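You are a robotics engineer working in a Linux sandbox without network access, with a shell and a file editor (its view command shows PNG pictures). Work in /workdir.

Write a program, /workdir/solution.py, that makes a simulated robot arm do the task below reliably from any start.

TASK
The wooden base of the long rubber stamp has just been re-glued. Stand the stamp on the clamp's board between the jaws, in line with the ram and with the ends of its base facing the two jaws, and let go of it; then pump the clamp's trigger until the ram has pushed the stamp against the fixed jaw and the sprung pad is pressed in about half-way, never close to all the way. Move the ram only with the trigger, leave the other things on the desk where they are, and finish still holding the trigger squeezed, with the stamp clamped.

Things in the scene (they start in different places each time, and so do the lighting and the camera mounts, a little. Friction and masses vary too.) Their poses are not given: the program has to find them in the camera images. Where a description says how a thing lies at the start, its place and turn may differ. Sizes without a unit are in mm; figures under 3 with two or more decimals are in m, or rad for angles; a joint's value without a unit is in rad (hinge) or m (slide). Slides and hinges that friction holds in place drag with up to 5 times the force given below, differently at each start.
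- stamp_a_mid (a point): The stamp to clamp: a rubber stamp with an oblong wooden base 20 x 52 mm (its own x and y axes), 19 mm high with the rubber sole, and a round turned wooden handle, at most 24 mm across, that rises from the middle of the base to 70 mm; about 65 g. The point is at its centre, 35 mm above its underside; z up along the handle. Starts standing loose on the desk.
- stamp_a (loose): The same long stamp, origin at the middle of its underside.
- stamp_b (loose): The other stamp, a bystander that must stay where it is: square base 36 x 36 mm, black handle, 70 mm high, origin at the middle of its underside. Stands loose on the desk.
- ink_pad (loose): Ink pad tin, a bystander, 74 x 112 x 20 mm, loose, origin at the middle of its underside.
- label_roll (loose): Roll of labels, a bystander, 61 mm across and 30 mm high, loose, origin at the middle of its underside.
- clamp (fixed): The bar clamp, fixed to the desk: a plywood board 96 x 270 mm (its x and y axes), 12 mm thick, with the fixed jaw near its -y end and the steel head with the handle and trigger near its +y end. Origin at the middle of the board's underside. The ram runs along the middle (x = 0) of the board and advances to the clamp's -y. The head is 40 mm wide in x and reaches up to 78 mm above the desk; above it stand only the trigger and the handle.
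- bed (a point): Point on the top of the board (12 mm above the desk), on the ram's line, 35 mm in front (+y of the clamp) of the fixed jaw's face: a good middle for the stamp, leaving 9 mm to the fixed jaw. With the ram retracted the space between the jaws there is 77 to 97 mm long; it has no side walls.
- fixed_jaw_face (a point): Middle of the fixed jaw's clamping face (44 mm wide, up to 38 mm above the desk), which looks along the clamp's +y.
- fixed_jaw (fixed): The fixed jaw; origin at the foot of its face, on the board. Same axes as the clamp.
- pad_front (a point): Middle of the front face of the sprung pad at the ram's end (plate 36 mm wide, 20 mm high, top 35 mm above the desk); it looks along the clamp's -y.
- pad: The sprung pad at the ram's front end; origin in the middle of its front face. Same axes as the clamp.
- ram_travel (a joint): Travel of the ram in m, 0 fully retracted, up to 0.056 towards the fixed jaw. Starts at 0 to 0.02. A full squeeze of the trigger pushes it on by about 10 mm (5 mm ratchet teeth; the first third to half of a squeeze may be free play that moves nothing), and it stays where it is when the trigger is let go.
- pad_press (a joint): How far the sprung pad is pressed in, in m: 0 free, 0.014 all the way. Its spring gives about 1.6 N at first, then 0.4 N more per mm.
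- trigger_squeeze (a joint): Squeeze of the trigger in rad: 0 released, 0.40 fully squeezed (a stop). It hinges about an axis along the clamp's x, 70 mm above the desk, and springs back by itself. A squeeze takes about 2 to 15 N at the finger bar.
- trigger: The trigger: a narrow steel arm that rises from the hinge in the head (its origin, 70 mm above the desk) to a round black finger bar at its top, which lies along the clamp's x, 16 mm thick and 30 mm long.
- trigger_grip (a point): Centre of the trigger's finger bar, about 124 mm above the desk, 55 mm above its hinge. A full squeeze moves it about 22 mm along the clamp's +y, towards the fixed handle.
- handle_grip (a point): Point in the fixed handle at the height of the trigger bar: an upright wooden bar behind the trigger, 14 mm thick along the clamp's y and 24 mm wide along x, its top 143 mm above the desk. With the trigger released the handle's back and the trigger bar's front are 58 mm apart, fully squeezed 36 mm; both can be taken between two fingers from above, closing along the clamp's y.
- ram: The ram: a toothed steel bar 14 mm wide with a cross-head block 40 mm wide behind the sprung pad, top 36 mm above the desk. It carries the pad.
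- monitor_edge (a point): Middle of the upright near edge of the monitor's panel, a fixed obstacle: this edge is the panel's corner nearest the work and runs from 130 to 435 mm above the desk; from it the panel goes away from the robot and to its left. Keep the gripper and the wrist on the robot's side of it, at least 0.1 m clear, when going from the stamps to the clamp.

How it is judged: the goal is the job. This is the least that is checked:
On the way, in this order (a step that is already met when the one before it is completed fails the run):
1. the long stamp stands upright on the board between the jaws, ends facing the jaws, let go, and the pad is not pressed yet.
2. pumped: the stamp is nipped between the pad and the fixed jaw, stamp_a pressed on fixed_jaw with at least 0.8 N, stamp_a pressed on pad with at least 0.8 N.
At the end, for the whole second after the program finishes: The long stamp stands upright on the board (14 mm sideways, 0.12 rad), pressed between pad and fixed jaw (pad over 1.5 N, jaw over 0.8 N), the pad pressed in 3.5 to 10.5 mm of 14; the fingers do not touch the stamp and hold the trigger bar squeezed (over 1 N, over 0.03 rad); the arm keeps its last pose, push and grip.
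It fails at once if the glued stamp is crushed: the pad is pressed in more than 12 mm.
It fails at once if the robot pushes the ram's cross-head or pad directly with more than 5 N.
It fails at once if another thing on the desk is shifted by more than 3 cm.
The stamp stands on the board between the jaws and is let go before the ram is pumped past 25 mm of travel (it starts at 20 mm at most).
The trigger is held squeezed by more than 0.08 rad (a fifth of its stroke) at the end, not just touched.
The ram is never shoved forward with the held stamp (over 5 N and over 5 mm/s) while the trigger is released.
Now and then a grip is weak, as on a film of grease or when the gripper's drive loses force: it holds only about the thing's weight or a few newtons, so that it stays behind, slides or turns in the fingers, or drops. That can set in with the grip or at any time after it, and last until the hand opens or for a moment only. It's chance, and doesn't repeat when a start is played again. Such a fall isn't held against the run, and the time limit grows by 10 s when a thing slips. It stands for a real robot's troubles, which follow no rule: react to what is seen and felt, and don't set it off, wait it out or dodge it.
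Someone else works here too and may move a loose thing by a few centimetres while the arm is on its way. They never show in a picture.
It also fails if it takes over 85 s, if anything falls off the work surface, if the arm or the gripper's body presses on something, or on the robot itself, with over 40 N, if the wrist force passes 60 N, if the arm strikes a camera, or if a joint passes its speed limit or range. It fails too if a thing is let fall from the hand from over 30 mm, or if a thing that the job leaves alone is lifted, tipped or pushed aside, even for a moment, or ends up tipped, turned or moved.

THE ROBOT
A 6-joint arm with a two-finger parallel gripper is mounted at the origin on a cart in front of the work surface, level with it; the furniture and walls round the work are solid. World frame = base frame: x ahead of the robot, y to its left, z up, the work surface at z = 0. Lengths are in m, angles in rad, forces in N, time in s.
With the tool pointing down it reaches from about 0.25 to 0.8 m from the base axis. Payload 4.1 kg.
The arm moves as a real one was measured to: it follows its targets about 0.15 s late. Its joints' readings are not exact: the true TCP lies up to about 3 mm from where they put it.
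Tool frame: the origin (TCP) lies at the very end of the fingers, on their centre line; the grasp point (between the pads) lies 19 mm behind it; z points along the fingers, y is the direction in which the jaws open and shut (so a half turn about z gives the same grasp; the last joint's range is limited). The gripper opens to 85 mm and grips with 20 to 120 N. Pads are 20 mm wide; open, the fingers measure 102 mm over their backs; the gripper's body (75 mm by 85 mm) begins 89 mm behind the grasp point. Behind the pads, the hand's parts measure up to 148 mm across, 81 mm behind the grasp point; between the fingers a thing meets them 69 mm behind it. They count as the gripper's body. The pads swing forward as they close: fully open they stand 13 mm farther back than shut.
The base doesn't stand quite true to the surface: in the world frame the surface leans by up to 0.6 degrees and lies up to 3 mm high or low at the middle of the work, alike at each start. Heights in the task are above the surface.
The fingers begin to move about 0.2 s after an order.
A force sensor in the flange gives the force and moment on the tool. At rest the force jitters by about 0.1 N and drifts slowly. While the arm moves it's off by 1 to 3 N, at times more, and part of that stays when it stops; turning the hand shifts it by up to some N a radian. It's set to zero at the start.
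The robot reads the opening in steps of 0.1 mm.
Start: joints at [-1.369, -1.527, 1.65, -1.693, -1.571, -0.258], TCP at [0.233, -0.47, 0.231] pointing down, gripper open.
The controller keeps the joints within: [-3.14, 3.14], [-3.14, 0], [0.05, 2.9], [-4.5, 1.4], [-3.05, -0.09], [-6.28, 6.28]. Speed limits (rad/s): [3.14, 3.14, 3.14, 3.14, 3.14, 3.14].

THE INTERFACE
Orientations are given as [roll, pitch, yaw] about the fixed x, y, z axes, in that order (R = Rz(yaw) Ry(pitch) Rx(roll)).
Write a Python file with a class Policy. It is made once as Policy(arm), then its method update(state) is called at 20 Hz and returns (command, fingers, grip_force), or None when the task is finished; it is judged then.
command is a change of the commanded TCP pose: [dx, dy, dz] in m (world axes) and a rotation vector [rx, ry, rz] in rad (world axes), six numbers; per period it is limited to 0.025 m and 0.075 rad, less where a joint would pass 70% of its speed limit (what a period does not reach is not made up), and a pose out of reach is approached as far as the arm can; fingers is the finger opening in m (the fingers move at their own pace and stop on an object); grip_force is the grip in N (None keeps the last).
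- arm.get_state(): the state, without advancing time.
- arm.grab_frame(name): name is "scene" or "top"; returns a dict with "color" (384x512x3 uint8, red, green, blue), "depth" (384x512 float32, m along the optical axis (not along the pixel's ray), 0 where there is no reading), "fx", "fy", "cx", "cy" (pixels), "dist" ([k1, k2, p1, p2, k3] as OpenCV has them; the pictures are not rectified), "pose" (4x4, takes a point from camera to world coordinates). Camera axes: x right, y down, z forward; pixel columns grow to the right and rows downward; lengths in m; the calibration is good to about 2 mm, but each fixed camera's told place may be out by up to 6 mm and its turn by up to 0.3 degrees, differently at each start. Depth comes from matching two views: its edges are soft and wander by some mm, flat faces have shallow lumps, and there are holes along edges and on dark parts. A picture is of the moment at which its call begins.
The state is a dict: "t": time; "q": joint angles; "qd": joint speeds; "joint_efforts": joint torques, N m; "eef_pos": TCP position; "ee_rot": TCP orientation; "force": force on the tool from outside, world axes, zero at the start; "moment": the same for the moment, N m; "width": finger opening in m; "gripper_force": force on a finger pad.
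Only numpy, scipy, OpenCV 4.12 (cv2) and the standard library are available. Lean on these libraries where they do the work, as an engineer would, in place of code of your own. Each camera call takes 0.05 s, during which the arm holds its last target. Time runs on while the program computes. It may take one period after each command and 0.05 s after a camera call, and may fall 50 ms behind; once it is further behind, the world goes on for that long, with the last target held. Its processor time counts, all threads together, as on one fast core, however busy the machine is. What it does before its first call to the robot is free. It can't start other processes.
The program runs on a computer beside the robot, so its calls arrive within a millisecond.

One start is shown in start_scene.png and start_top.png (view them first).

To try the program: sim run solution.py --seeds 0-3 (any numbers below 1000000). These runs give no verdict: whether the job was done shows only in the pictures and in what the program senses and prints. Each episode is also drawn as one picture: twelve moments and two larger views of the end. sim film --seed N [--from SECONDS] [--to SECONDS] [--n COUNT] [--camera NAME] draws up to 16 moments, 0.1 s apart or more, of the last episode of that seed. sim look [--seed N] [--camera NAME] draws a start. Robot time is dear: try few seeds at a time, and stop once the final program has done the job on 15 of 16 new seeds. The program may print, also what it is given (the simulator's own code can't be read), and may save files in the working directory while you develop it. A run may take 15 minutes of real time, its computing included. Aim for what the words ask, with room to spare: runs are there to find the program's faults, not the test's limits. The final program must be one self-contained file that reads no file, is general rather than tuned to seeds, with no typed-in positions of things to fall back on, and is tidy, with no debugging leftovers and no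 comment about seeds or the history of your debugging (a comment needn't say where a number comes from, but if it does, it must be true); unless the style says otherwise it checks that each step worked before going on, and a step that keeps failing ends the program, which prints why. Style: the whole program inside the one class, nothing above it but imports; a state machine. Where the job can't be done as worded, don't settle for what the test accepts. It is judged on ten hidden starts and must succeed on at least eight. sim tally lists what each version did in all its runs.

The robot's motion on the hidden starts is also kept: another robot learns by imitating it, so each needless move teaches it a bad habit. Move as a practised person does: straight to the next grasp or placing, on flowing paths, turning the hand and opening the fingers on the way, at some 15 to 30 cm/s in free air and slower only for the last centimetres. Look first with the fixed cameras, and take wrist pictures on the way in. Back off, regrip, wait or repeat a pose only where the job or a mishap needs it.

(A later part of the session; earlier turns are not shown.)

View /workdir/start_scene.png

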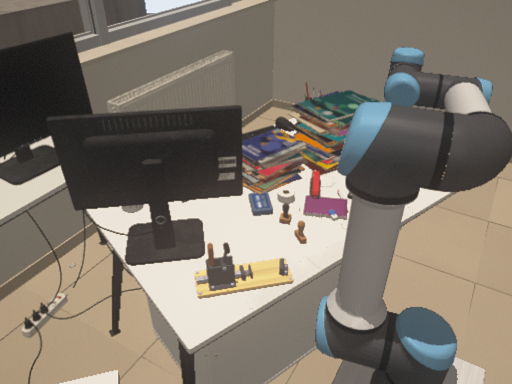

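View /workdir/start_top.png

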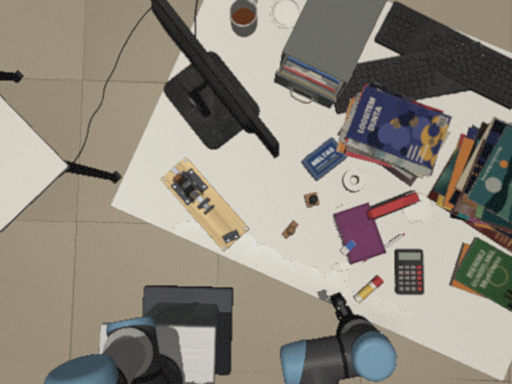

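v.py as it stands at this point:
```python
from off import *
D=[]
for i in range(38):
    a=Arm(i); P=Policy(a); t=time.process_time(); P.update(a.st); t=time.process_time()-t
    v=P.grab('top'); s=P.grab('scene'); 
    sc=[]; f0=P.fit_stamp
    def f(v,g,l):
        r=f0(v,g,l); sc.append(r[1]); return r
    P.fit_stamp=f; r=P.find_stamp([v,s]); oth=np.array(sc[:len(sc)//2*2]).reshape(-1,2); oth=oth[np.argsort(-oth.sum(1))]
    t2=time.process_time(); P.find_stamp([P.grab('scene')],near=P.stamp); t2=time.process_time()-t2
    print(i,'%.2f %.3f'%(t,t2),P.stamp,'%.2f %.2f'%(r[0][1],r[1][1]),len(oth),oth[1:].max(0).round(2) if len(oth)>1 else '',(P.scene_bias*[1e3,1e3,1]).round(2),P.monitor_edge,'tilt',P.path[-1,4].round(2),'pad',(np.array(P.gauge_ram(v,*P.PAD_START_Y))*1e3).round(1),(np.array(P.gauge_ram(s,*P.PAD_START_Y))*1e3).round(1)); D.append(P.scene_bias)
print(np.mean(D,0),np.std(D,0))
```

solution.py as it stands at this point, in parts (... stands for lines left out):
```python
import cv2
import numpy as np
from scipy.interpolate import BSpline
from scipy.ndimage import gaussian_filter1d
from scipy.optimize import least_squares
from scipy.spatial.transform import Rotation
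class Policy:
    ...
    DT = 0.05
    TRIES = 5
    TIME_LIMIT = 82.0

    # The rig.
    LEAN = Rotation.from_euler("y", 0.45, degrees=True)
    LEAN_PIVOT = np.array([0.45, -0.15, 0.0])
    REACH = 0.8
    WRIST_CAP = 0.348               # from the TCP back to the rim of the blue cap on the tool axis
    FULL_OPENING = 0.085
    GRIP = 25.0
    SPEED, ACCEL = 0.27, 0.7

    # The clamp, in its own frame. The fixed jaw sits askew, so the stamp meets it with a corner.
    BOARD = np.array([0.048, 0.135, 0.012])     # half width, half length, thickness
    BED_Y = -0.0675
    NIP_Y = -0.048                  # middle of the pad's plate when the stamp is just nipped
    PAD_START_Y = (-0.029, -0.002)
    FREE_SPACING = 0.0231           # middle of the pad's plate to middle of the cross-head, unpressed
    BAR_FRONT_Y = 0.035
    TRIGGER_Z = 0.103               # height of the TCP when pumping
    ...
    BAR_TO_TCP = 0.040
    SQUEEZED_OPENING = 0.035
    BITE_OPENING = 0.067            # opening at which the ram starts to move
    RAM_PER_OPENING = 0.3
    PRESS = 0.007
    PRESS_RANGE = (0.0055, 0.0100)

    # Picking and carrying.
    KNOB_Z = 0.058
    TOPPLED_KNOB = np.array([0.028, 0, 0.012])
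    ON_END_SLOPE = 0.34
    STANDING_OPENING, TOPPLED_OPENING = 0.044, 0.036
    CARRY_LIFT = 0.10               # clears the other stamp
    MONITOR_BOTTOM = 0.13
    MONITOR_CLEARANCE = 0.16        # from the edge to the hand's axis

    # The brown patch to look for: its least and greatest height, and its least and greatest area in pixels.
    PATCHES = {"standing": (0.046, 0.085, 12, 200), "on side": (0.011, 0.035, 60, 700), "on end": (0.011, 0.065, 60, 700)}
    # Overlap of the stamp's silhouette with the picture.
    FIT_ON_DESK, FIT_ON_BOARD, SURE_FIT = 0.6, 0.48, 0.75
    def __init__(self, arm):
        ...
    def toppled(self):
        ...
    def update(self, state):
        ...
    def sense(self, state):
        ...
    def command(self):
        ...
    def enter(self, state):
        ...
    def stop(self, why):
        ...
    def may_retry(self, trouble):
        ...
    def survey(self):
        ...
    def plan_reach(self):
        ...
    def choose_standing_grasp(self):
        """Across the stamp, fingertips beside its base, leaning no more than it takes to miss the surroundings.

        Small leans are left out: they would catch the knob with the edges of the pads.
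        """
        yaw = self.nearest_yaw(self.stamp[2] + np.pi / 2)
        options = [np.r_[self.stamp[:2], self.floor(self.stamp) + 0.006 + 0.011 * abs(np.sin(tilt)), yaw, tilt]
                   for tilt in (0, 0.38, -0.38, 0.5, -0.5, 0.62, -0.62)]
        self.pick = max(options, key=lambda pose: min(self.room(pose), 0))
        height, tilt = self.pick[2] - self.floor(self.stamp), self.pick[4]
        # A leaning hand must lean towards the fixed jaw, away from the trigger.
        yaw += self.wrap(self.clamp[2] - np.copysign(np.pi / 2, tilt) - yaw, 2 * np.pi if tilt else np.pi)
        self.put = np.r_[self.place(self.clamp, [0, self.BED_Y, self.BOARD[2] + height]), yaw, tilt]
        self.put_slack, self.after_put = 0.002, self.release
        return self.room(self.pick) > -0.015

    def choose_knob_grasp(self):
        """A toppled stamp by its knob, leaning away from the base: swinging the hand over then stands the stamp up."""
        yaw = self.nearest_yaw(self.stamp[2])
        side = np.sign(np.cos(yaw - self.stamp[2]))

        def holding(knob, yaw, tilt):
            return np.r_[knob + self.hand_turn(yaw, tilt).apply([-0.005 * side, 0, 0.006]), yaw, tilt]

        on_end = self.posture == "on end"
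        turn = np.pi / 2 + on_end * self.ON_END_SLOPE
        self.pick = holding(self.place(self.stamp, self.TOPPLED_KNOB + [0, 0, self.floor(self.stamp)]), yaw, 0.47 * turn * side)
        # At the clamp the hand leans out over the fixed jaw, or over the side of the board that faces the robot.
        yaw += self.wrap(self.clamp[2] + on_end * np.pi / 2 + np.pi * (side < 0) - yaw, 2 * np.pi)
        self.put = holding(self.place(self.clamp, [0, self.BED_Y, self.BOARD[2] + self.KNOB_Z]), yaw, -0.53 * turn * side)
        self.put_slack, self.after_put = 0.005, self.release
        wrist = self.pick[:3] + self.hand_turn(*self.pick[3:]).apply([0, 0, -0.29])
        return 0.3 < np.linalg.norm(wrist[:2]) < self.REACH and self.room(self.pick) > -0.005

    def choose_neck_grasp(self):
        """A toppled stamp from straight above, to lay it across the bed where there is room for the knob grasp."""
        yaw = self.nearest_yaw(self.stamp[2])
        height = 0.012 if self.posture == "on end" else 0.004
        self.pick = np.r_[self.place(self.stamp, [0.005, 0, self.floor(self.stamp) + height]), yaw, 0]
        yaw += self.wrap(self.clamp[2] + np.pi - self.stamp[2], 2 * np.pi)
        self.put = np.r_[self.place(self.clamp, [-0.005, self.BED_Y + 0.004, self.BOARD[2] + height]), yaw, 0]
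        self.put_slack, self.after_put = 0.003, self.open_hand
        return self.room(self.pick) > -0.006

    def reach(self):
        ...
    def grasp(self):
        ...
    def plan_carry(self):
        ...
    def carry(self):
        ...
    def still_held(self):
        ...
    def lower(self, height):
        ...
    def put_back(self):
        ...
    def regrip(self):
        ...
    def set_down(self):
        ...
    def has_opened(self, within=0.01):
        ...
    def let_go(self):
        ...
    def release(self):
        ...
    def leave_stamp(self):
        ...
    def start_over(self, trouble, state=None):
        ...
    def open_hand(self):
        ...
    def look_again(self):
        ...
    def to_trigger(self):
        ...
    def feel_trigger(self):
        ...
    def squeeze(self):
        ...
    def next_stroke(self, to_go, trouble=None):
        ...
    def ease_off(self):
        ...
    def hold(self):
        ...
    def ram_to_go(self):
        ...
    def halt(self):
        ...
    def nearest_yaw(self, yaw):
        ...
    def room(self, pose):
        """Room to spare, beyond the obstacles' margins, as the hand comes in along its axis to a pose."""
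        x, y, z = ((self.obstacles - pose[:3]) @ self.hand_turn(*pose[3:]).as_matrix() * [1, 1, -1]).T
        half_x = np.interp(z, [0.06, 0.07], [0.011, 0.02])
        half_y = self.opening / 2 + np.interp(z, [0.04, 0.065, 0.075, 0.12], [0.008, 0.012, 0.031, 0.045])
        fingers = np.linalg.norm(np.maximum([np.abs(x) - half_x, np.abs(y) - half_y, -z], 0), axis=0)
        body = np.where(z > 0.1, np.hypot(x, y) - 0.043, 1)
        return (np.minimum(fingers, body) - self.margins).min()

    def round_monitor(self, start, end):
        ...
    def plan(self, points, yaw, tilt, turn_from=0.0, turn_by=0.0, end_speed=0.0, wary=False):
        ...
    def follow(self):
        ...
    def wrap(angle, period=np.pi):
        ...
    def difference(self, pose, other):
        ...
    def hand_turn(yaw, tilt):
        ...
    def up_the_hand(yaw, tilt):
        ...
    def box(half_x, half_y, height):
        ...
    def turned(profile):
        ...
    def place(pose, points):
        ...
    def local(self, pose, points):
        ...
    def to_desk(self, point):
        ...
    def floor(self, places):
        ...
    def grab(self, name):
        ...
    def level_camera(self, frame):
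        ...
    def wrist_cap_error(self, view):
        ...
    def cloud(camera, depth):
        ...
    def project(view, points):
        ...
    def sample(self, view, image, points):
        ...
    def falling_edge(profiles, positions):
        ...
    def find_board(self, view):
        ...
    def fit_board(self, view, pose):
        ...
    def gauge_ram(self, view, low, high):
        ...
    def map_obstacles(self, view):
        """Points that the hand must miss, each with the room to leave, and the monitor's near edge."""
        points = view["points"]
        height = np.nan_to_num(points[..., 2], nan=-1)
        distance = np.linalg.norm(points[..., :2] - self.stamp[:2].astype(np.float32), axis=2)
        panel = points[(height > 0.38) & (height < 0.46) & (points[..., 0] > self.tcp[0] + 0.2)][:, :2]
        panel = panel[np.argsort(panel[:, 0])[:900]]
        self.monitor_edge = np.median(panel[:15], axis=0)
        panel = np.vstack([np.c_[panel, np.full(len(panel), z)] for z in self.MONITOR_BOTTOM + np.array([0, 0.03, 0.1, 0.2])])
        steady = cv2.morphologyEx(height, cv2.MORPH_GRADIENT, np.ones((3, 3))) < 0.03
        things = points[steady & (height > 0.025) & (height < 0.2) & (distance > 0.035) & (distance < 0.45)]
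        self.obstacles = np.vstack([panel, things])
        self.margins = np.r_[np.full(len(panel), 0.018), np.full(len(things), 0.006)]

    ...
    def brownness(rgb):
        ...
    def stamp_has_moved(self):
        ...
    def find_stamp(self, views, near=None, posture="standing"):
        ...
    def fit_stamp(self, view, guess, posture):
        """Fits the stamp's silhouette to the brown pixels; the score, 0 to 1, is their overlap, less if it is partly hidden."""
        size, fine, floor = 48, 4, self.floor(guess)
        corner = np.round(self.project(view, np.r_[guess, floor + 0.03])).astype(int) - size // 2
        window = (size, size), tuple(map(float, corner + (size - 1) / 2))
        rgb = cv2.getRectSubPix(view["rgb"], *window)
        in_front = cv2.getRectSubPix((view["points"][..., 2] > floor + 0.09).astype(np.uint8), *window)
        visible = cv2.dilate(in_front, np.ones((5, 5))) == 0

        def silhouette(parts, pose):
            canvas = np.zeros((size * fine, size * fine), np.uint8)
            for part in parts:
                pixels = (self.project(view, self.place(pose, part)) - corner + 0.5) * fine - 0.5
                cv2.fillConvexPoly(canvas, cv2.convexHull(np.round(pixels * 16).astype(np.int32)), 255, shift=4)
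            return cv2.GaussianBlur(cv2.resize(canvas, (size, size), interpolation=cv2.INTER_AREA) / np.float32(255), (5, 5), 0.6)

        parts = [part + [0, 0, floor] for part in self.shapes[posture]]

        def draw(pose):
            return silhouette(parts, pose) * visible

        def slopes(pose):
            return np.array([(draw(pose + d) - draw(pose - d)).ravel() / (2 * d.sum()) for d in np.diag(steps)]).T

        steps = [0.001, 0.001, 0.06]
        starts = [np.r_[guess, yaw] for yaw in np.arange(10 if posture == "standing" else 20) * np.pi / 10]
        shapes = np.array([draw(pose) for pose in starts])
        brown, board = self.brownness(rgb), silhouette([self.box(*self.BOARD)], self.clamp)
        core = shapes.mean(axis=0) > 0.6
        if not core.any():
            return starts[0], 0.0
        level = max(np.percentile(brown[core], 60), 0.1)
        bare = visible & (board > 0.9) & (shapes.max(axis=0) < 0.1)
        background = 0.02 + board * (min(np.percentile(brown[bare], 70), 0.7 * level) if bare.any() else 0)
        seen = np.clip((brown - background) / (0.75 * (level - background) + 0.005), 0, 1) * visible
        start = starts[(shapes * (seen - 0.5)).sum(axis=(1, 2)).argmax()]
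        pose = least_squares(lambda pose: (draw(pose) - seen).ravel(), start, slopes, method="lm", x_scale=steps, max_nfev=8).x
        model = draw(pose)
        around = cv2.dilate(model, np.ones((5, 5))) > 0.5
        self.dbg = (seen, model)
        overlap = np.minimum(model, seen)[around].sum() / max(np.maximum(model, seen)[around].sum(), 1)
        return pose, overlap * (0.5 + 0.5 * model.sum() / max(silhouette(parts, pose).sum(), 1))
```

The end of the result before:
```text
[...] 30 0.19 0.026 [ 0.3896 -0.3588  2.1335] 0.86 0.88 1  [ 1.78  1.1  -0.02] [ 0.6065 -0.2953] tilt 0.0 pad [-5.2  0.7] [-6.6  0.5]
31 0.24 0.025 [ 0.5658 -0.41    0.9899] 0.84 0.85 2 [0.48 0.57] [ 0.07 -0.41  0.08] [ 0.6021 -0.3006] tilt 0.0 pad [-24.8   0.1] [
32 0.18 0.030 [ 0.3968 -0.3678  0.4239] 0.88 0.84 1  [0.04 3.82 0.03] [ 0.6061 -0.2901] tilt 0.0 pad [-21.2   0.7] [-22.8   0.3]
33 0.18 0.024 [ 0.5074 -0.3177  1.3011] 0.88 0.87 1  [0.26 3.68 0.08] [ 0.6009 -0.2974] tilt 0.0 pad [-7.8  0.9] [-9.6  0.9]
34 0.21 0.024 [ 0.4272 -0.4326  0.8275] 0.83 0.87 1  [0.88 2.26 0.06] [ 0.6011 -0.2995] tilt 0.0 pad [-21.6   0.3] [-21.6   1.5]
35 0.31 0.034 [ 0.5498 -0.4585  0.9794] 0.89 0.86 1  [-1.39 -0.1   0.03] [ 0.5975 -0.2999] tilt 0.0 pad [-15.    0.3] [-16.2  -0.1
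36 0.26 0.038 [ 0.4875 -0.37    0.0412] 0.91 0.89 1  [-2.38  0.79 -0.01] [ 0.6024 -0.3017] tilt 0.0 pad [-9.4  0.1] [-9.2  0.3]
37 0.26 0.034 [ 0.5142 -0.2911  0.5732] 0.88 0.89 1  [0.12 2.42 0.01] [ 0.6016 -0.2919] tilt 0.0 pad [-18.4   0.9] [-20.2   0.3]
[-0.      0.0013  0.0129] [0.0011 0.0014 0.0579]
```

```bash
cd /workdir; python3 - <<'E'
s=open('solution.py').read()
def rep(a,b,n=1):
    global s
    assert s.count(a)==n,(a,s.count(a))
    s=s.replace(a,b)
rep("""        x, y, z = ((self.obstacles - pose[:3]) @ self.hand_turn(*pose[3:]).as_matrix() * [1, 1, -1]).T
""","""        axes = self.hand_turn(*pose[3:]).as_matrix()
        x, y, z = ((self.obstacles - pose[:3]) @ axes * [1, 1, -1]).T
""")
rep("""        return (np.minimum(fingers, body) - self.margins).min()
""","""        # The wrist's housing sticks out from the hand's axis, in the arm's plane, towards the robot.
        wrist = pose[:3] - self.WRIST * axes[:, 2]
        distance = np.linalg.norm(wrist[:2])
        if not 0.3 < distance < self.REACH:
            return -np.inf
        plane = np.arctan2(wrist[1], wrist[0]) - np.arcsin(self.ARM_OFFSET / distance)
        inward = np.cross([-np.sin(plane), np.cos(plane), 0], axes[:, 2])
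        inward /= np.linalg.norm(inward)
        nearest = wrist + np.outer(((self.obstacles - wrist) @ inward).clip(0, 0.125), inward)
        housing = np.linalg.norm(self.obstacles - nearest, axis=1) - 0.045
        return (np.min([fingers, body, housing], axis=0) - self.margins).min()
""")
rep("""        wrist = self.pick[:3] + self.hand_turn(*self.pick[3:]).apply([0, 0, -0.29])
        return 0.3 < np.linalg.norm(wrist[:2]) < self.REACH and self.room""","""        return self.room""")
rep("    WRIST_CAP = 0.348 ","    ARM_OFFSET = 0.133              # from the base axis sideways to the wrist\n    WRIST = 0.30                    # from the TCP back to the wrist's centre\n    WRIST_CAP = 0.348 ")
rep("np.c_[panel, np.full(len(panel), z)] for z in self.MONITOR_BOTTOM + np.array([0, 0.03, 0.1, 0.2])])","np.insert(panel[::2], 2, z, axis=1) for z in np.linspace(*self.MONITOR_SPAN, 10)])")
rep("MONITOR_BOTTOM = 0.13","MONITOR_SPAN = (0.13, 0.435)")
rep("        self.dbg = (seen, model)\n","")
open('solution.py','w').write(s)
E
python3 v.py | grep -o "^[0-9]* \|tilt [-0-9.]*" | paste - - | grep -v "tilt 0.0"; cat solution.py
```

```text
12 	tilt 0.38
29 	tilt -0.62
import cv2
import numpy as np
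from scipy.interpolate import BSpline
from scipy.ndimage import gaussian_filter1d
from scipy.optimize import least_squares
from scipy.spatial.transform import Rotation


class Policy:
    """Stands the long stamp in the bar clamp and pumps the trigger until the pad is half pressed in.

    A state machine: each state is a method that runs once a period. Everything is worked out in the
    desk frame (the world frame with the desk's lean taken out). A thing's pose is [x, y, yaw]. A hand
    pose is [x, y, z, yaw, tilt]: the hand leans by tilt towards yaw and closes across that direction.
    """

    DT = 0.05
    TRIES = 5
    TIME_LIMIT = 82.0

    # The rig.
    LEAN = Rotation.from_euler("y", 0.45, degrees=True)
    LEAN_PIVOT = np.array([0.45, -0.15, 0.0])
    REACH = 0.8
    ARM_OFFSET = 0.133              # from the base axis sideways to the wrist
    WRIST = 0.30                    # from the TCP back to the wrist's centre
    WRIST_CAP = 0.348               # from the TCP back to the rim of the blue cap on the tool axis
    FULL_OPENING = 0.085
    GRIP = 25.0
    SPEED, ACCEL = 0.27, 0.7

    # The clamp, in its own frame. The fixed jaw sits askew, so the stamp meets it with a corner.
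    BOARD = np.array([0.048, 0.135, 0.012])     # half width, half length, thickness
    BED_Y = -0.0675
    NIP_Y = -0.048                  # middle of the pad's plate when the stamp is just nipped
    PAD_START_Y = (-0.029, -0.002)
    FREE_SPACING = 0.0231           # middle of the pad's plate to middle of the cross-head, unpressed
    BAR_FRONT_Y = 0.035
    TRIGGER_Z = 0.103               # height of the TCP when pumping

    # Pumping: the hand stands still, centred on the squeezed trigger and the handle.
    BAR_TO_TCP = 0.040
    SQUEEZED_OPENING = 0.035
    BITE_OPENING = 0.067            # opening at which the ram starts to move
    RAM_PER_OPENING = 0.3
    PRESS = 0.007
    PRESS_RANGE = (0.0055, 0.0100)

    # Picking and carrying.
    KNOB_Z = 0.058
    TOPPLED_KNOB = np.array([0.028, 0, 0.012])
    ON_END_SLOPE = 0.34
    STANDING_OPENING, TOPPLED_OPENING = 0.044, 0.036
    CARRY_LIFT = 0.10               # clears the other stamp
    MONITOR_SPAN = (0.13, 0.435)
    MONITOR_CLEARANCE = 0.16        # from the edge to the hand's axis

    # The brown patch to look for: its least and greatest height, and its least and greatest area in pixels.
    PATCHES = {"standing": (0.046, 0.085, 12, 200), "on side": (0.011, 0.035, 60, 700), "on end": (0.011, 0.065, 60, 700)}
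    # Overlap of the stamp's silhouette with the picture.
    FIT_ON_DESK, FIT_ON_BOARD, SURE_FIT = 0.6, 0.48, 0.75

    def __init__(self, arm):
        self.arm = arm
        self.state, self.since = self.survey, 0.0
        self.goal = self.sent = None
        self.velocity = np.zeros(3)
        self.fingers = self.FULL_OPENING
        self.cameras = {}
        self.failures = {}
        self.watching, self.posture = "scene", "standing"
        parts = [self.box(0.0093, 0.0253, 0.0185),
                 self.turned([(0.0075, 0.019), (0.006, 0.031)]),
                 self.turned([(0.006, 0.031), (0.0107, 0.054), (0.0112, 0.059), (0.009, 0.065), (0.0045, 0.069)])]
        # Toppled, it rests on its knob and on a long side or an end of its base; the knob is towards its +x.
        toppled = {"on side": Rotation.from_euler("y", np.pi / 2),
                   "on end": Rotation.from_euler("zy", [np.pi / 2, np.pi / 2 + self.ON_END_SLOPE])}
        self.shapes = {name: [turn.apply(part - [0, 0, self.KNOB_Z]) + self.TOPPLED_KNOB for part in parts]
                       for name, turn in toppled.items()} | {"standing": parts}

    @property
    def toppled(self):
        return self.posture != "standing"

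    # ------------------------------------------------------------------ main loop

    def update(self, state):
        self.sense(state)
        if self.sent is None:
            self.goal = np.r_[self.tcp, self.turn.as_euler("xyz")[2], 0]
            self.sent = (self.tcp, self.turn)
        if self.t > self.TIME_LIMIT:
            self.stop("Giving up: out of time.")
        else:
            self.state()
        if self.state is None:
            return None
        return self.command(), self.fingers, self.GRIP

    def sense(self, state):
        self.t, self.width, self.pinch = state["t"], state["width"], state["gripper_force"]
        self.tcp = self.to_desk(state["eef_pos"])
        self.turn = self.LEAN.inv() * Rotation.from_euler("xyz", state["ee_rot"])
        self.upthrust = state["force"][2]

    def command(self):
        """The step towards the goal, small enough for the controller to take it whole."""
        position, turn = self.sent
        step = self.goal[:3] - position
        spin = (self.hand_turn(*self.goal[3:]) * turn.inv()).as_rotvec()
        step /= max(1, np.linalg.norm(step) / 0.022)
        spin /= max(1, np.linalg.norm(spin) / 0.065)
        self.sent = (position + step, Rotation.from_rotvec(spin) * turn)
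        return np.r_[self.LEAN.apply(step), self.LEAN.apply(spin)]

    def enter(self, state):
        self.state, self.since = state, self.t

    def stop(self, why):
        print(why)
        self.state = None

    def may_retry(self, trouble):
        """Counts a failure; ends the program if the same one keeps coming back."""
        self.failures[trouble] = self.failures.get(trouble, 0) + 1
        if self.failures[trouble] >= self.TRIES:
            self.stop(f"Giving up: {trouble}, {self.TRIES} times.")
            return False
        print(f"{self.t:.1f} s: {trouble}; trying again.")
        return True

    # ------------------------------------------------------------------ states: the stamp

    def survey(self):
        top, scene = self.grab("top"), self.grab("scene")
        top["pose"][:2, 3] -= self.wrist_cap_error(top)
        self.clamp = self.find_board(top)
        if self.clamp is None:
            self.may_retry("the clamp is not seen")
            return
        scene["pose"][:2, 3] += (self.clamp - self.fit_board(scene, self.clamp))[:2]
        found = self.find_stamp([top, scene])
        if found is None:
            self.may_retry("the long stamp is not seen")
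            return
        (in_top, top_score), (in_scene, scene_score) = found
        self.stamp = in_top if top_score > min(self.SURE_FIT, scene_score) else in_scene
        self.scene_bias = self.difference(self.stamp, in_scene) if scene_score > self.SURE_FIT else np.zeros(3)
        self.pad_y, _ = self.gauge_ram(top, *self.PAD_START_Y)
        self.map_obstacles(top)
        self.sense(self.arm.get_state())
        self.plan_reach()

    def plan_reach(self):
        self.opening = self.TOPPLED_OPENING if self.toppled else self.STANDING_OPENING
        choices = (self.choose_knob_grasp, self.choose_neck_grasp) if self.toppled else (self.choose_standing_grasp,)
        if not any(choose() for choose in choices):
            self.stop("Giving up: there is no room for the hand at the stamp.")
            return
        if self.after_put == self.open_hand and not self.may_retry("no room to stand the stamp up where it lies"):
            return
        start = self.goal[:3]
        self.way_up = self.up_the_hand(self.pick[3], 0 if self.toppled else self.pick[4])
        points = [self.pick[:3] + rise * self.way_up for rise in (0.125, 0.07, 0)]
        if start[2] < 0.095:
            self.halt()
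            points.insert(0, start + (0.13 - start[2]) * self.up_the_hand(*self.goal[3:]))
        elif start[1] > self.monitor_edge[1] > points[0][1]:
            points[:1] = self.round_monitor(start, points[0])[1:]
        self.plan(points, *self.pick[3:], turn_by=0.1, wary=self.toppled)
        self.fingers, self.rest = self.opening, self.upthrust
        self.enter(self.reach)

    def choose_standing_grasp(self):
        """Across the stamp, fingertips beside its base, leaning no more than it takes to miss the surroundings.

        Small leans are left out: they would catch the knob with the edges of the pads.
        """
        yaw = self.nearest_yaw(self.stamp[2] + np.pi / 2)
        options = [np.r_[self.stamp[:2], self.floor(self.stamp) + 0.006 + 0.011 * abs(np.sin(tilt)), yaw, tilt]
                   for tilt in (0, 0.38, -0.38, 0.5, -0.5, 0.62, -0.62)]
        self.pick = max(options, key=lambda pose: min(self.room(pose), 0))
        height, tilt = self.pick[2] - self.floor(self.stamp), self.pick[4]
        # A leaning hand must lean towards the fixed jaw, away from the trigger.
        yaw += self.wrap(self.clamp[2] - np.copysign(np.pi / 2, tilt) - yaw, 2 * np.pi if tilt else np.pi)
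        self.put = np.r_[self.place(self.clamp, [0, self.BED_Y, self.BOARD[2] + height]), yaw, tilt]
        self.put_slack, self.after_put = 0.002, self.release
        return self.room(self.pick) > -0.015

    def choose_knob_grasp(self):
        """A toppled stamp by its knob, leaning away from the base: swinging the hand over then stands the stamp up."""
        yaw = self.nearest_yaw(self.stamp[2])
        side = np.sign(np.cos(yaw - self.stamp[2]))

        def holding(knob, yaw, tilt):
            return np.r_[knob + self.hand_turn(yaw, tilt).apply([-0.005 * side, 0, 0.006]), yaw, tilt]

        on_end = self.posture == "on end"
        turn = np.pi / 2 + on_end * self.ON_END_SLOPE
        self.pick = holding(self.place(self.stamp, self.TOPPLED_KNOB + [0, 0, self.floor(self.stamp)]), yaw, 0.47 * turn * side)
        # At the clamp the hand leans out over the fixed jaw, or over the side of the board that faces the robot.
        yaw += self.wrap(self.clamp[2] + on_end * np.pi / 2 + np.pi * (side < 0) - yaw, 2 * np.pi)
        self.put = holding(self.place(self.clamp, [0, self.BED_Y, self.BOARD[2] + self.KNOB_Z]), yaw, -0.53 * turn * side)
        self.put_slack, self.after_put = 0.005, self.release
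        return self.room(self.pick) > -0.005

    def choose_neck_grasp(self):
        """A toppled stamp from straight above, to lay it across the bed where there is room for the knob grasp."""
        yaw = self.nearest_yaw(self.stamp[2])
        height = 0.012 if self.posture == "on end" else 0.004
        self.pick = np.r_[self.place(self.stamp, [0.005, 0, self.floor(self.stamp) + height]), yaw, 0]
        yaw += self.wrap(self.clamp[2] + np.pi - self.stamp[2], 2 * np.pi)
        self.put = np.r_[self.place(self.clamp, [-0.005, self.BED_Y + 0.004, self.BOARD[2] + height]), yaw, 0]
        self.put_slack, self.after_put = 0.003, self.open_hand
        return self.room(self.pick) > -0.006

    def reach(self):
        if not self.toppled and self.tcp[2] > 0.075 and self.t - self.looked > 0.27 and self.stamp_has_moved():
            if self.may_retry("the stamp has been moved"):
                self.plan_reach()
        elif self.tcp[2] < 0.09 and self.upthrust - self.rest > 6:
            self.start_over("the fingers landed on something")
        elif self.follow() and np.linalg.norm(self.tcp - self.goal[:3]) < 0.012:
            self.fingers = 0.0
            self.enter(self.grasp)
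        elif self.t > self.times[-1] + 1:
            self.start_over("the hand does not get to the stamp")

    def grasp(self):
        on_stamp = (0.010 if self.toppled else 0.016) < self.width < 0.026
        if on_stamp and self.pinch > 0.8 * self.GRIP:
            self.plan_carry()
        elif self.t - self.since > 0.7:
            if on_stamp:
                self.start_over("the grip is weak", self.regrip)
            else:
                self.start_over("the fingers missed the stamp")

    def plan_carry(self):
        start, end = self.pick[:3], self.put[:3] + [0, 0, self.put_slack]
        if np.linalg.norm((end - start)[:2]) < 0.025 and not self.toppled:
            points = [start + [0, 0, 0.015], end + [0, 0, 0.015], end]
        else:
            over = self.put[:3] + [0, 0, self.CARRY_LIFT - self.BOARD[2]]
            lifted = start + (over[2] - start[2]) * self.way_up
            points = [(start + lifted) / 2, *self.round_monitor(lifted, over), over - [0, 0, 0.04], end]
        self.plan(points, *self.put[3:], turn_from=0.07, turn_by=0.06, end_speed=0.012, wary=self.toppled)
        self.slipped = False
        self.enter(self.carry)

    def carry(self):
        arrived = self.follow()
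        if self.t - self.since < 0.12:
            self.held_width, self.rest = self.width, self.upthrust
            return
        if not self.still_held():
            return
        over_bed = np.linalg.norm(self.goal[:2] - self.put[:2]) < 0.004 and self.velocity[2] <= 0
        if self.slipped and np.linalg.norm(self.tcp[:2] - self.pick[:2]) < 0.015 and self.velocity[2] > 0:
            self.halt()
            self.enter(self.put_back)
        elif arrived or over_bed and self.slipped:
            if self.slipped:
                self.halt()
            self.goal[[0, 1, 3, 4]] = self.put[[0, 1, 3, 4]]
            self.enter(self.set_down)
        elif over_bed and self.upthrust - self.rest > 10:
            self.let_go()

    def still_held(self):
        """Notes any slip or weakening of the grip, and starts over if the stamp is gone."""
        self.slipped |= abs(self.width - self.held_width) > 0.001 or self.pinch < 0.5 * self.GRIP
        held = self.width > 0.008
        if not held:
            self.start_over("the stamp slipped out of the fingers")
        return held

    def lower(self, height):
        """One period of feeling down towards a height; true once the stamp stands on something."""
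        self.velocity = np.zeros(3)
        self.goal[2] -= (0.035 if self.goal[2] > height + 0.004 else 0.012) * self.DT
        return self.upthrust - self.rest > (3.5 if self.t - self.since > 0.15 else 10)

    def put_back(self):
        if self.still_held() and (self.lower(self.pick[2]) or self.tcp[2] < self.pick[2] + 0.001):
            barely_slid = self.tcp[2] < self.pick[2] + 0.012
            self.start_over("the grip gave way", self.regrip if barely_slid else self.open_hand)

    def regrip(self):
        if self.has_opened():
            self.plan([self.pick[:3]], *self.pick[3:])
            self.enter(self.reach)

    def set_down(self):
        if self.still_held() and (self.lower(self.put[2]) or self.tcp[2] < self.put[2] - self.put_slack):
            self.let_go()

    def has_opened(self, within=0.01):
        if self.t - self.since > 2:
            self.stop("Giving up: the fingers do not open.")
        return self.state is not None and self.width > self.fingers - within

    def let_go(self):
        self.felt_right = not self.slipped and not self.toppled and abs(self.tcp[2] - self.put[2]) < 0.003
        self.halt()
        self.fingers = self.opening
        self.enter(self.after_put)

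    def release(self):
        if self.has_opened():
            entry = self.BAR_FRONT_Y + 0.031
            up = [self.goal[:3] + [0, 0, 0.07], np.r_[self.goal[:2], max(0.175, self.goal[2] + 0.1)]]
            down = self.place(self.clamp, [[0, entry, 0.185], [0, entry, 0.14], [0, entry, 0.11], [0, entry + 0.006, self.TRIGGER_Z]])
< truncated lines 316-530 >
...def box(half_x, half_y, height):
        return np.array([[x, y, z] for x in (-half_x, half_x) for y in (-half_y, half_y) for z in (0, height)])

    @staticmethod
    def turned(profile):
        return np.array([[r * np.cos(a), r * np.sin(a), z] for r, z in profile for a in np.arange(14) * np.pi / 7])

    @staticmethod
    def place(pose, points):
        c, s = np.cos(pose[2]), np.sin(pose[2])
        return np.asarray(points, float) @ [[c, s, 0], [-s, c, 0], [0, 0, 1]] + [pose[0], pose[1], 0]

    def local(self, pose, points):
        return self.place([0, 0, -pose[2]], np.asarray(points) - [pose[0], pose[1], 0])

    def to_desk(self, point):
        return self.LEAN.inv().apply(point - self.LEAN_PIVOT) + self.LEAN_PIVOT

    def floor(self, places):
        """Height of what things at these places (x, y, ...) rest on: the clamp's board or the desk."""
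        flat = np.insert(places[..., :2], 2, 0, axis=-1)
        return self.BOARD[2] * (np.abs(self.local(self.clamp, flat)[..., :2]) < self.BOARD[:2]).all(axis=-1)

    # ------------------------------------------------------------------ cameras

    def grab(self, name):
        frame = self.arm.grab_frame(name)
        self.t = self.looked = self.arm.get_state()["t"]
        if name not in self.cameras:
            self.cameras[name] = self.level_camera(frame)
        camera = self.cameras[name]
        return dict(camera, rgb=frame["color"] / camera["white"], points=self.cloud(camera, frame["depth"]))

    def level_camera(self, frame):
        """Corrects a camera's told tilt and height by the desk's plane, and takes the desk's colour as white."""
        matrix = np.array([[frame["fx"], 0, frame["cx"]], [0, frame["fy"], frame["cy"]], [0, 0, 1]])
        dist, pose, (rows, cols) = np.array(frame["dist"]), np.array(frame["pose"]), frame["depth"].shape
        rays = cv2.initInverseRectificationMap(matrix, dist, None, np.eye(3), (cols, rows), cv2.CV_32FC1)
        camera = dict(matrix=matrix, dist=dist, pose=pose, rays=np.dstack([*rays, np.ones((rows, cols), np.float32)]))
        points = self.cloud(camera, frame["depth"])
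        desk = (np.abs(points[..., 2]) < 0.025) & (points[..., 0] > 0.1) & (np.hypot(points[..., 0], points[..., 1]) < 0.9)
        colours = frame["color"][desk]
        white = np.median(colours[colours[:, 2] >= np.percentile(colours[:, 2], 60)], axis=0).astype(np.float32)
        red, green, blue = cv2.split(frame["color"] / white)
        desk &= (green > 0.45) & (np.maximum(np.abs(red - green), np.abs(blue - green)) < 0.06)
        points = points[cv2.erode(desk.astype(np.uint8), np.ones((5, 5))) > 0].astype(float)
        slope = np.linalg.lstsq(np.c_[points[:, :2], np.ones(len(points))], points[:, 2], rcond=None)[0]
        normal = np.r_[-slope[:2], 1] / np.linalg.norm(np.r_[slope[:2], 1])
        pose[:3, :3] = Rotation.from_rotvec(np.cross(normal, [0, 0, 1])).as_matrix() @ pose[:3, :3]
        pose[:3, 3] = [*self.to_desk(pose[:3, 3])[:2], normal @ (pose[:3, 3] - points.mean(axis=0))]
        return dict(camera, white=white)

    def wrist_cap_error(self, view):
        """How far from its known place the camera puts the arm's blue wrist cap."""
        known = self.tcp + self.turn.apply([0, 0, -self.WRIST_CAP])
        spokes, radii = self.turned([(1, 0)]), np.linspace(0.022, 0.055, 34)
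        spokes = np.vstack([self.place([0, 0, yaw], spokes) for yaw in np.arange(3) * np.pi / 21])
        centre = known.copy()
        for _ in range(2):
            grid = centre + radii[:, None] * spokes[:, None]
            shown = self.project(view, grid)[:, -1, 1] < len(view["rgb"]) - 2
            rim = self.falling_edge(self.sample(view, view["rgb"][..., 2] - view["rgb"][..., 0], grid), radii)
            centre[:2] += np.linalg.lstsq(np.c_[spokes[:, :2], np.ones(len(spokes))][shown], rim[shown], rcond=None)[0][:2]
        return (centre - known)[:2] if shown.mean() > 0.55 else np.zeros(2)

    @staticmethod
    def cloud(camera, depth):
        depth = np.where(depth > 0, depth, np.nan).astype(np.float32)
        return cv2.transform(camera["rays"] * depth[..., None], camera["pose"][:3])

    @staticmethod
    def project(view, points):
        seen = (points - view["pose"][:3, 3]) @ view["pose"][:3, :3]
        pixels = cv2.projectPoints(seen.reshape(-1, 3), np.zeros(3), np.zeros(3), view["matrix"], view["dist"])[0]
        return pixels.reshape(*points.shape[:-1], 2).astype(np.float32)

    def sample(self, view, image, points):
        return cv2.remap(image, self.project(view, points), None, cv2.INTER_LINEAR)

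    @staticmethod
    def falling_edge(profiles, positions):
        drop = np.maximum(-np.diff(profiles), 0) ** 2 + 1e-9
        return drop @ (positions[1:] + positions[:-1]) / 2 / drop.sum(axis=1)

    # ------------------------------------------------------------------ seeing the clamp and the surroundings

    def find_board(self, view):
        points, (red, green, blue) = view["points"], cv2.split(view["rgb"])
        wood = (blue < 0.86 * red) & (blue < 0.9 * green) & (green > 0.25) & (np.abs(points[..., 2] - self.BOARD[2]) < 0.015)
        count, labels, stats, _ = cv2.connectedComponentsWithStats(cv2.morphologyEx(wood.astype(np.uint8), cv2.MORPH_CLOSE, np.ones((5, 5))))
        if count < 2:
            return None
        board = points[wood & (labels == 1 + stats[1:, cv2.CC_STAT_AREA].argmax())]
        (x, y), size, angle = cv2.minAreaRect(np.ascontiguousarray(board[:, :2]))
        pose = np.array([x, y, np.radians(angle) + (np.pi / 2 if size[0] > size[1] else 0)])
        head = self.local(pose, points[(points[..., 2] > 0.06) & (points[..., 2] < 0.16)])
        head = head[(np.abs(head[:, :2]) < [0.03, self.BOARD[1]]).all(axis=1)]
        if len(head) == 0 or np.abs(np.sort(size) - 2 * self.BOARD[:2]).max() > 0.025:
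            return None
        pose[2] += np.pi * (head[:, 1].mean() < 0)
        return self.fit_board(view, pose)

    def fit_board(self, view, pose):
        """Refines the clamp's pose on the outline of its board."""
        warmth = view["rgb"][..., 0] - view["rgb"][..., 2]
        across = np.linspace(-0.009, 0.009, 19)
        side = np.linspace(-0.115, 0.115, 40)
        end = np.r_[np.linspace(-0.036, -0.022, 8), np.linspace(0.022, 0.036, 8)]
        for _ in range(4):
            rows, offsets = [], []
            for normal, along in zip(np.array([[1, 0, 0], [-1, 0, 0], [0, 1, 0], [0, -1, 0]]), (side, side, end, end)):
                middle, outward = normal * self.BOARD, self.place([0, 0, pose[2]], normal)
                faces_camera = outward @ (view["pose"][:3, 3] - self.place(pose, middle)) > 0
                middle[2] = self.BOARD[2] * (0.25 if faces_camera else 1)
                grid = middle + along[:, None, None] * np.cross([0, 0, 1], normal) + across[:, None] * normal
                offsets.append(self.falling_edge(self.sample(view, warmth, self.place(pose, grid)), across))
                rows.append(np.c_[np.tile(outward[:2], (len(along), 1)), -along])
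            rows, offsets = np.vstack(rows), np.concatenate(offsets)
            pose = pose + least_squares(lambda d: rows @ d - offsets, np.zeros(3), loss="soft_l1", f_scale=0.001).x
        return pose

    def gauge_ram(self, view, low, high):
        """Where the pad is (between low and high along the clamp) and how far it is pressed in.

        The pad's plate and the cross-head show as two dark grey bars over the board, on the side of the ram away from the camera.
        """
        step = 0.0002
        along = np.arange(low - 0.01, high + 0.036, step)
        eye = self.local(self.clamp, view["pose"][:3, 3]) - [0, low, 0.035]
        y, x = np.meshgrid(along, np.linspace(0.009, 0.016, 7))
        flank = np.minimum((0.019 - x) / abs(eye[0]), 0.02 / eye[2]) * eye[1]      # apparent width of a bar's upright face
        strip = self.place(self.clamp, np.dstack([-np.sign(eye[0]) * x, y + flank / 2, np.full_like(x, 0.035)]))
        red, _, blue = cv2.split(self.sample(view, view["rgb"], strip) + 0.01)
        woodiness = (0.3 * np.log(red) - blue / red).mean(axis=0)       # mostly colour, which shadows hardly change
        pad, cross_head = (gaussian_filter1d(woodiness, sigma / step, order=2) * sigma ** 2 for sigma in (0.002, 0.003))
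        spacing = along - along[:, None]
        possible = ((along >= low) & (along <= high))[:, None] & (spacing > 0.010) & (spacing < 0.0255)
        i, j = np.unravel_index(np.where(possible, pad[:, None] + cross_head, -np.inf).argmax(), possible.shape)
        return along[i], self.FREE_SPACING - spacing[i, j]

    def map_obstacles(self, view):
        """Points that the hand must miss, each with the room to leave, and the monitor's near edge."""
        points = view["points"]
        height = np.nan_to_num(points[..., 2], nan=-1)
        distance = np.linalg.norm(points[..., :2] - self.stamp[:2].astype(np.float32), axis=2)
        panel = points[(height > 0.38) & (height < 0.46) & (points[..., 0] > self.tcp[0] + 0.2)][:, :2]
        panel = panel[np.argsort(panel[:, 0])[:900]]
        self.monitor_edge = np.median(panel[:15], axis=0)
        panel = np.vstack([np.insert(panel[::2], 2, z, axis=1) for z in np.linspace(*self.MONITOR_SPAN, 10)])
        steady = cv2.morphologyEx(height, cv2.MORPH_GRADIENT, np.ones((3, 3))) < 0.03
        things = points[steady & (height > 0.025) & (height < 0.2) & (distance > 0.035) & (distance < 0.45)]
        self.obstacles = np.vstack([panel, things])
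        self.margins = np.r_[np.full(len(panel), 0.018), np.full(len(things), 0.006)]

    # ------------------------------------------------------------------ seeing the stamp

    @staticmethod
    def brownness(rgb):
        red, green, blue = cv2.split(rgb)
        return np.minimum(red - green, 2 * (green - blue)) / (red + 0.03)

    def stamp_has_moved(self):
        """Looks at the stamp and follows it. A poor view changes the camera and is not trusted for the yaw."""
        name = self.watching
        (seen, score), = self.find_stamp([self.grab(name)], near=self.stamp) or [(self.stamp, 0)]
        shift = self.difference(seen + self.scene_bias * (name == "scene"), self.stamp)
        if score < self.SURE_FIT:
            self.watching, shift[2] = "top" if name == "scene" else "scene", 0
        moved = score > 0 and (np.linalg.norm(shift[:2]) > 0.005 or abs(shift[2]) > 0.25)
        if moved:
            self.stamp = self.stamp + shift
        return moved

    def find_stamp(self, views, near=None, posture="standing"):
        """The stamp's (pose, score) in each view, or None. Tried at every brown patch of a fitting height and size."""
        centre, radius = (np.zeros(2), self.REACH) if near is None else (near[:2], 0.09)
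        low, high, smallest, largest = self.PATCHES[posture]
        guesses = []
        for view in views:
            brown = self.brownness(view["rgb"]) > 0.08
            points, patches = view["points"][brown], np.zeros(brown.shape, np.uint8)
            height = points[:, 2] - self.floor(points)
            patches[brown] = (height > low) & (height < high)
            _, labels, stats, _ = cv2.connectedComponentsWithStats(patches)
            for i in np.flatnonzero((stats[:, cv2.CC_STAT_AREA] > smallest) & (stats[:, cv2.CC_STAT_AREA] < largest)):
                guess = points[labels[brown] == i].mean(axis=0)[:2]
                if np.linalg.norm(guess - centre) < radius and all(np.linalg.norm(guess - other) > 0.015 for other in guesses):
                    guesses.append(guess)
        fits = []
        for guess in guesses:
            if self.floor(guess) and self.local(self.clamp, np.r_[guess, 0])[1] > 0.02:
                continue        # the clamp's own wooden handle
            fit = [self.fit_stamp(view, guess, posture) for view in views]
            fit = [self.fit_stamp(view, pose[:2], posture) if np.linalg.norm(pose[:2] - guess) > 0.008 else (pose, score)
                   for view, (pose, score) in zip(views, fit)]
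            if max(score for _, score in fit) > (self.FIT_ON_BOARD if self.floor(guess) else self.FIT_ON_DESK):
                fits.append(fit)
        return max(fits, key=lambda fit: sum(score for _, score in fit), default=None)

    def fit_stamp(self, view, guess, posture):
        """Fits the stamp's silhouette to the brown pixels; the score, 0 to 1, is their overlap, less if it is partly hidden."""
        size, fine, floor = 48, 4, self.floor(guess)
        corner = np.round(self.project(view, np.r_[guess, floor + 0.03])).astype(int) - size // 2
        window = (size, size), tuple(map(float, corner + (size - 1) / 2))
        rgb = cv2.getRectSubPix(view["rgb"], *window)
        in_front = cv2.getRectSubPix((view["points"][..., 2] > floor + 0.09).astype(np.uint8), *window)
        visible = cv2.dilate(in_front, np.ones((5, 5))) == 0

        def silhouette(parts, pose):
            canvas = np.zeros((size * fine, size * fine), np.uint8)
            for part in parts:
                pixels = (self.project(view, self.place(pose, part)) - corner + 0.5) * fine - 0.5
                cv2.fillConvexPoly(canvas, cv2.convexHull(np.round(pixels * 16).astype(np.int32)), 255, shift=4)
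            return cv2.GaussianBlur(cv2.resize(canvas, (size, size), interpolation=cv2.INTER_AREA) / np.float32(255), (5, 5), 0.6)

        parts = [part + [0, 0, floor] for part in self.shapes[posture]]

        def draw(pose):
            return silhouette(parts, pose) * visible

        def slopes(pose):
            return np.array([(draw(pose + d) - draw(pose - d)).ravel() / (2 * d.sum()) for d in np.diag(steps)]).T

        steps = [0.001, 0.001, 0.06]
        starts = [np.r_[guess, yaw] for yaw in np.arange(10 if posture == "standing" else 20) * np.pi / 10]
        shapes = np.array([draw(pose) for pose in starts])
        brown, board = self.brownness(rgb), silhouette([self.box(*self.BOARD)], self.clamp)
        core = shapes.mean(axis=0) > 0.6
        if not core.any():
            return starts[0], 0.0
        level = max(np.percentile(brown[core], 60), 0.1)
        bare = visible & (board > 0.9) & (shapes.max(axis=0) < 0.1)
        background = 0.02 + board * (min(np.percentile(brown[bare], 70), 0.7 * level) if bare.any() else 0)
        seen = np.clip((brown - background) / (0.75 * (level - background) + 0.005), 0, 1) * visible
        start = starts[(shapes * (seen - 0.5)).sum(axis=(1, 2)).argmax()]
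        pose = least_squares(lambda pose: (draw(pose) - seen).ravel(), start, slopes, method="lm", x_scale=steps, max_nfev=8).x
        model = draw(pose)
        around = cv2.dilate(model, np.ones((5, 5))) > 0.5
        overlap = np.minimum(model, seen)[around].sum() / max(np.maximum(model, seen)[around].sum(), 1)
        return pose, overlap * (0.5 + 0.5 * model.sum() / max(silhouette(parts, pose).sum(), 1))
```

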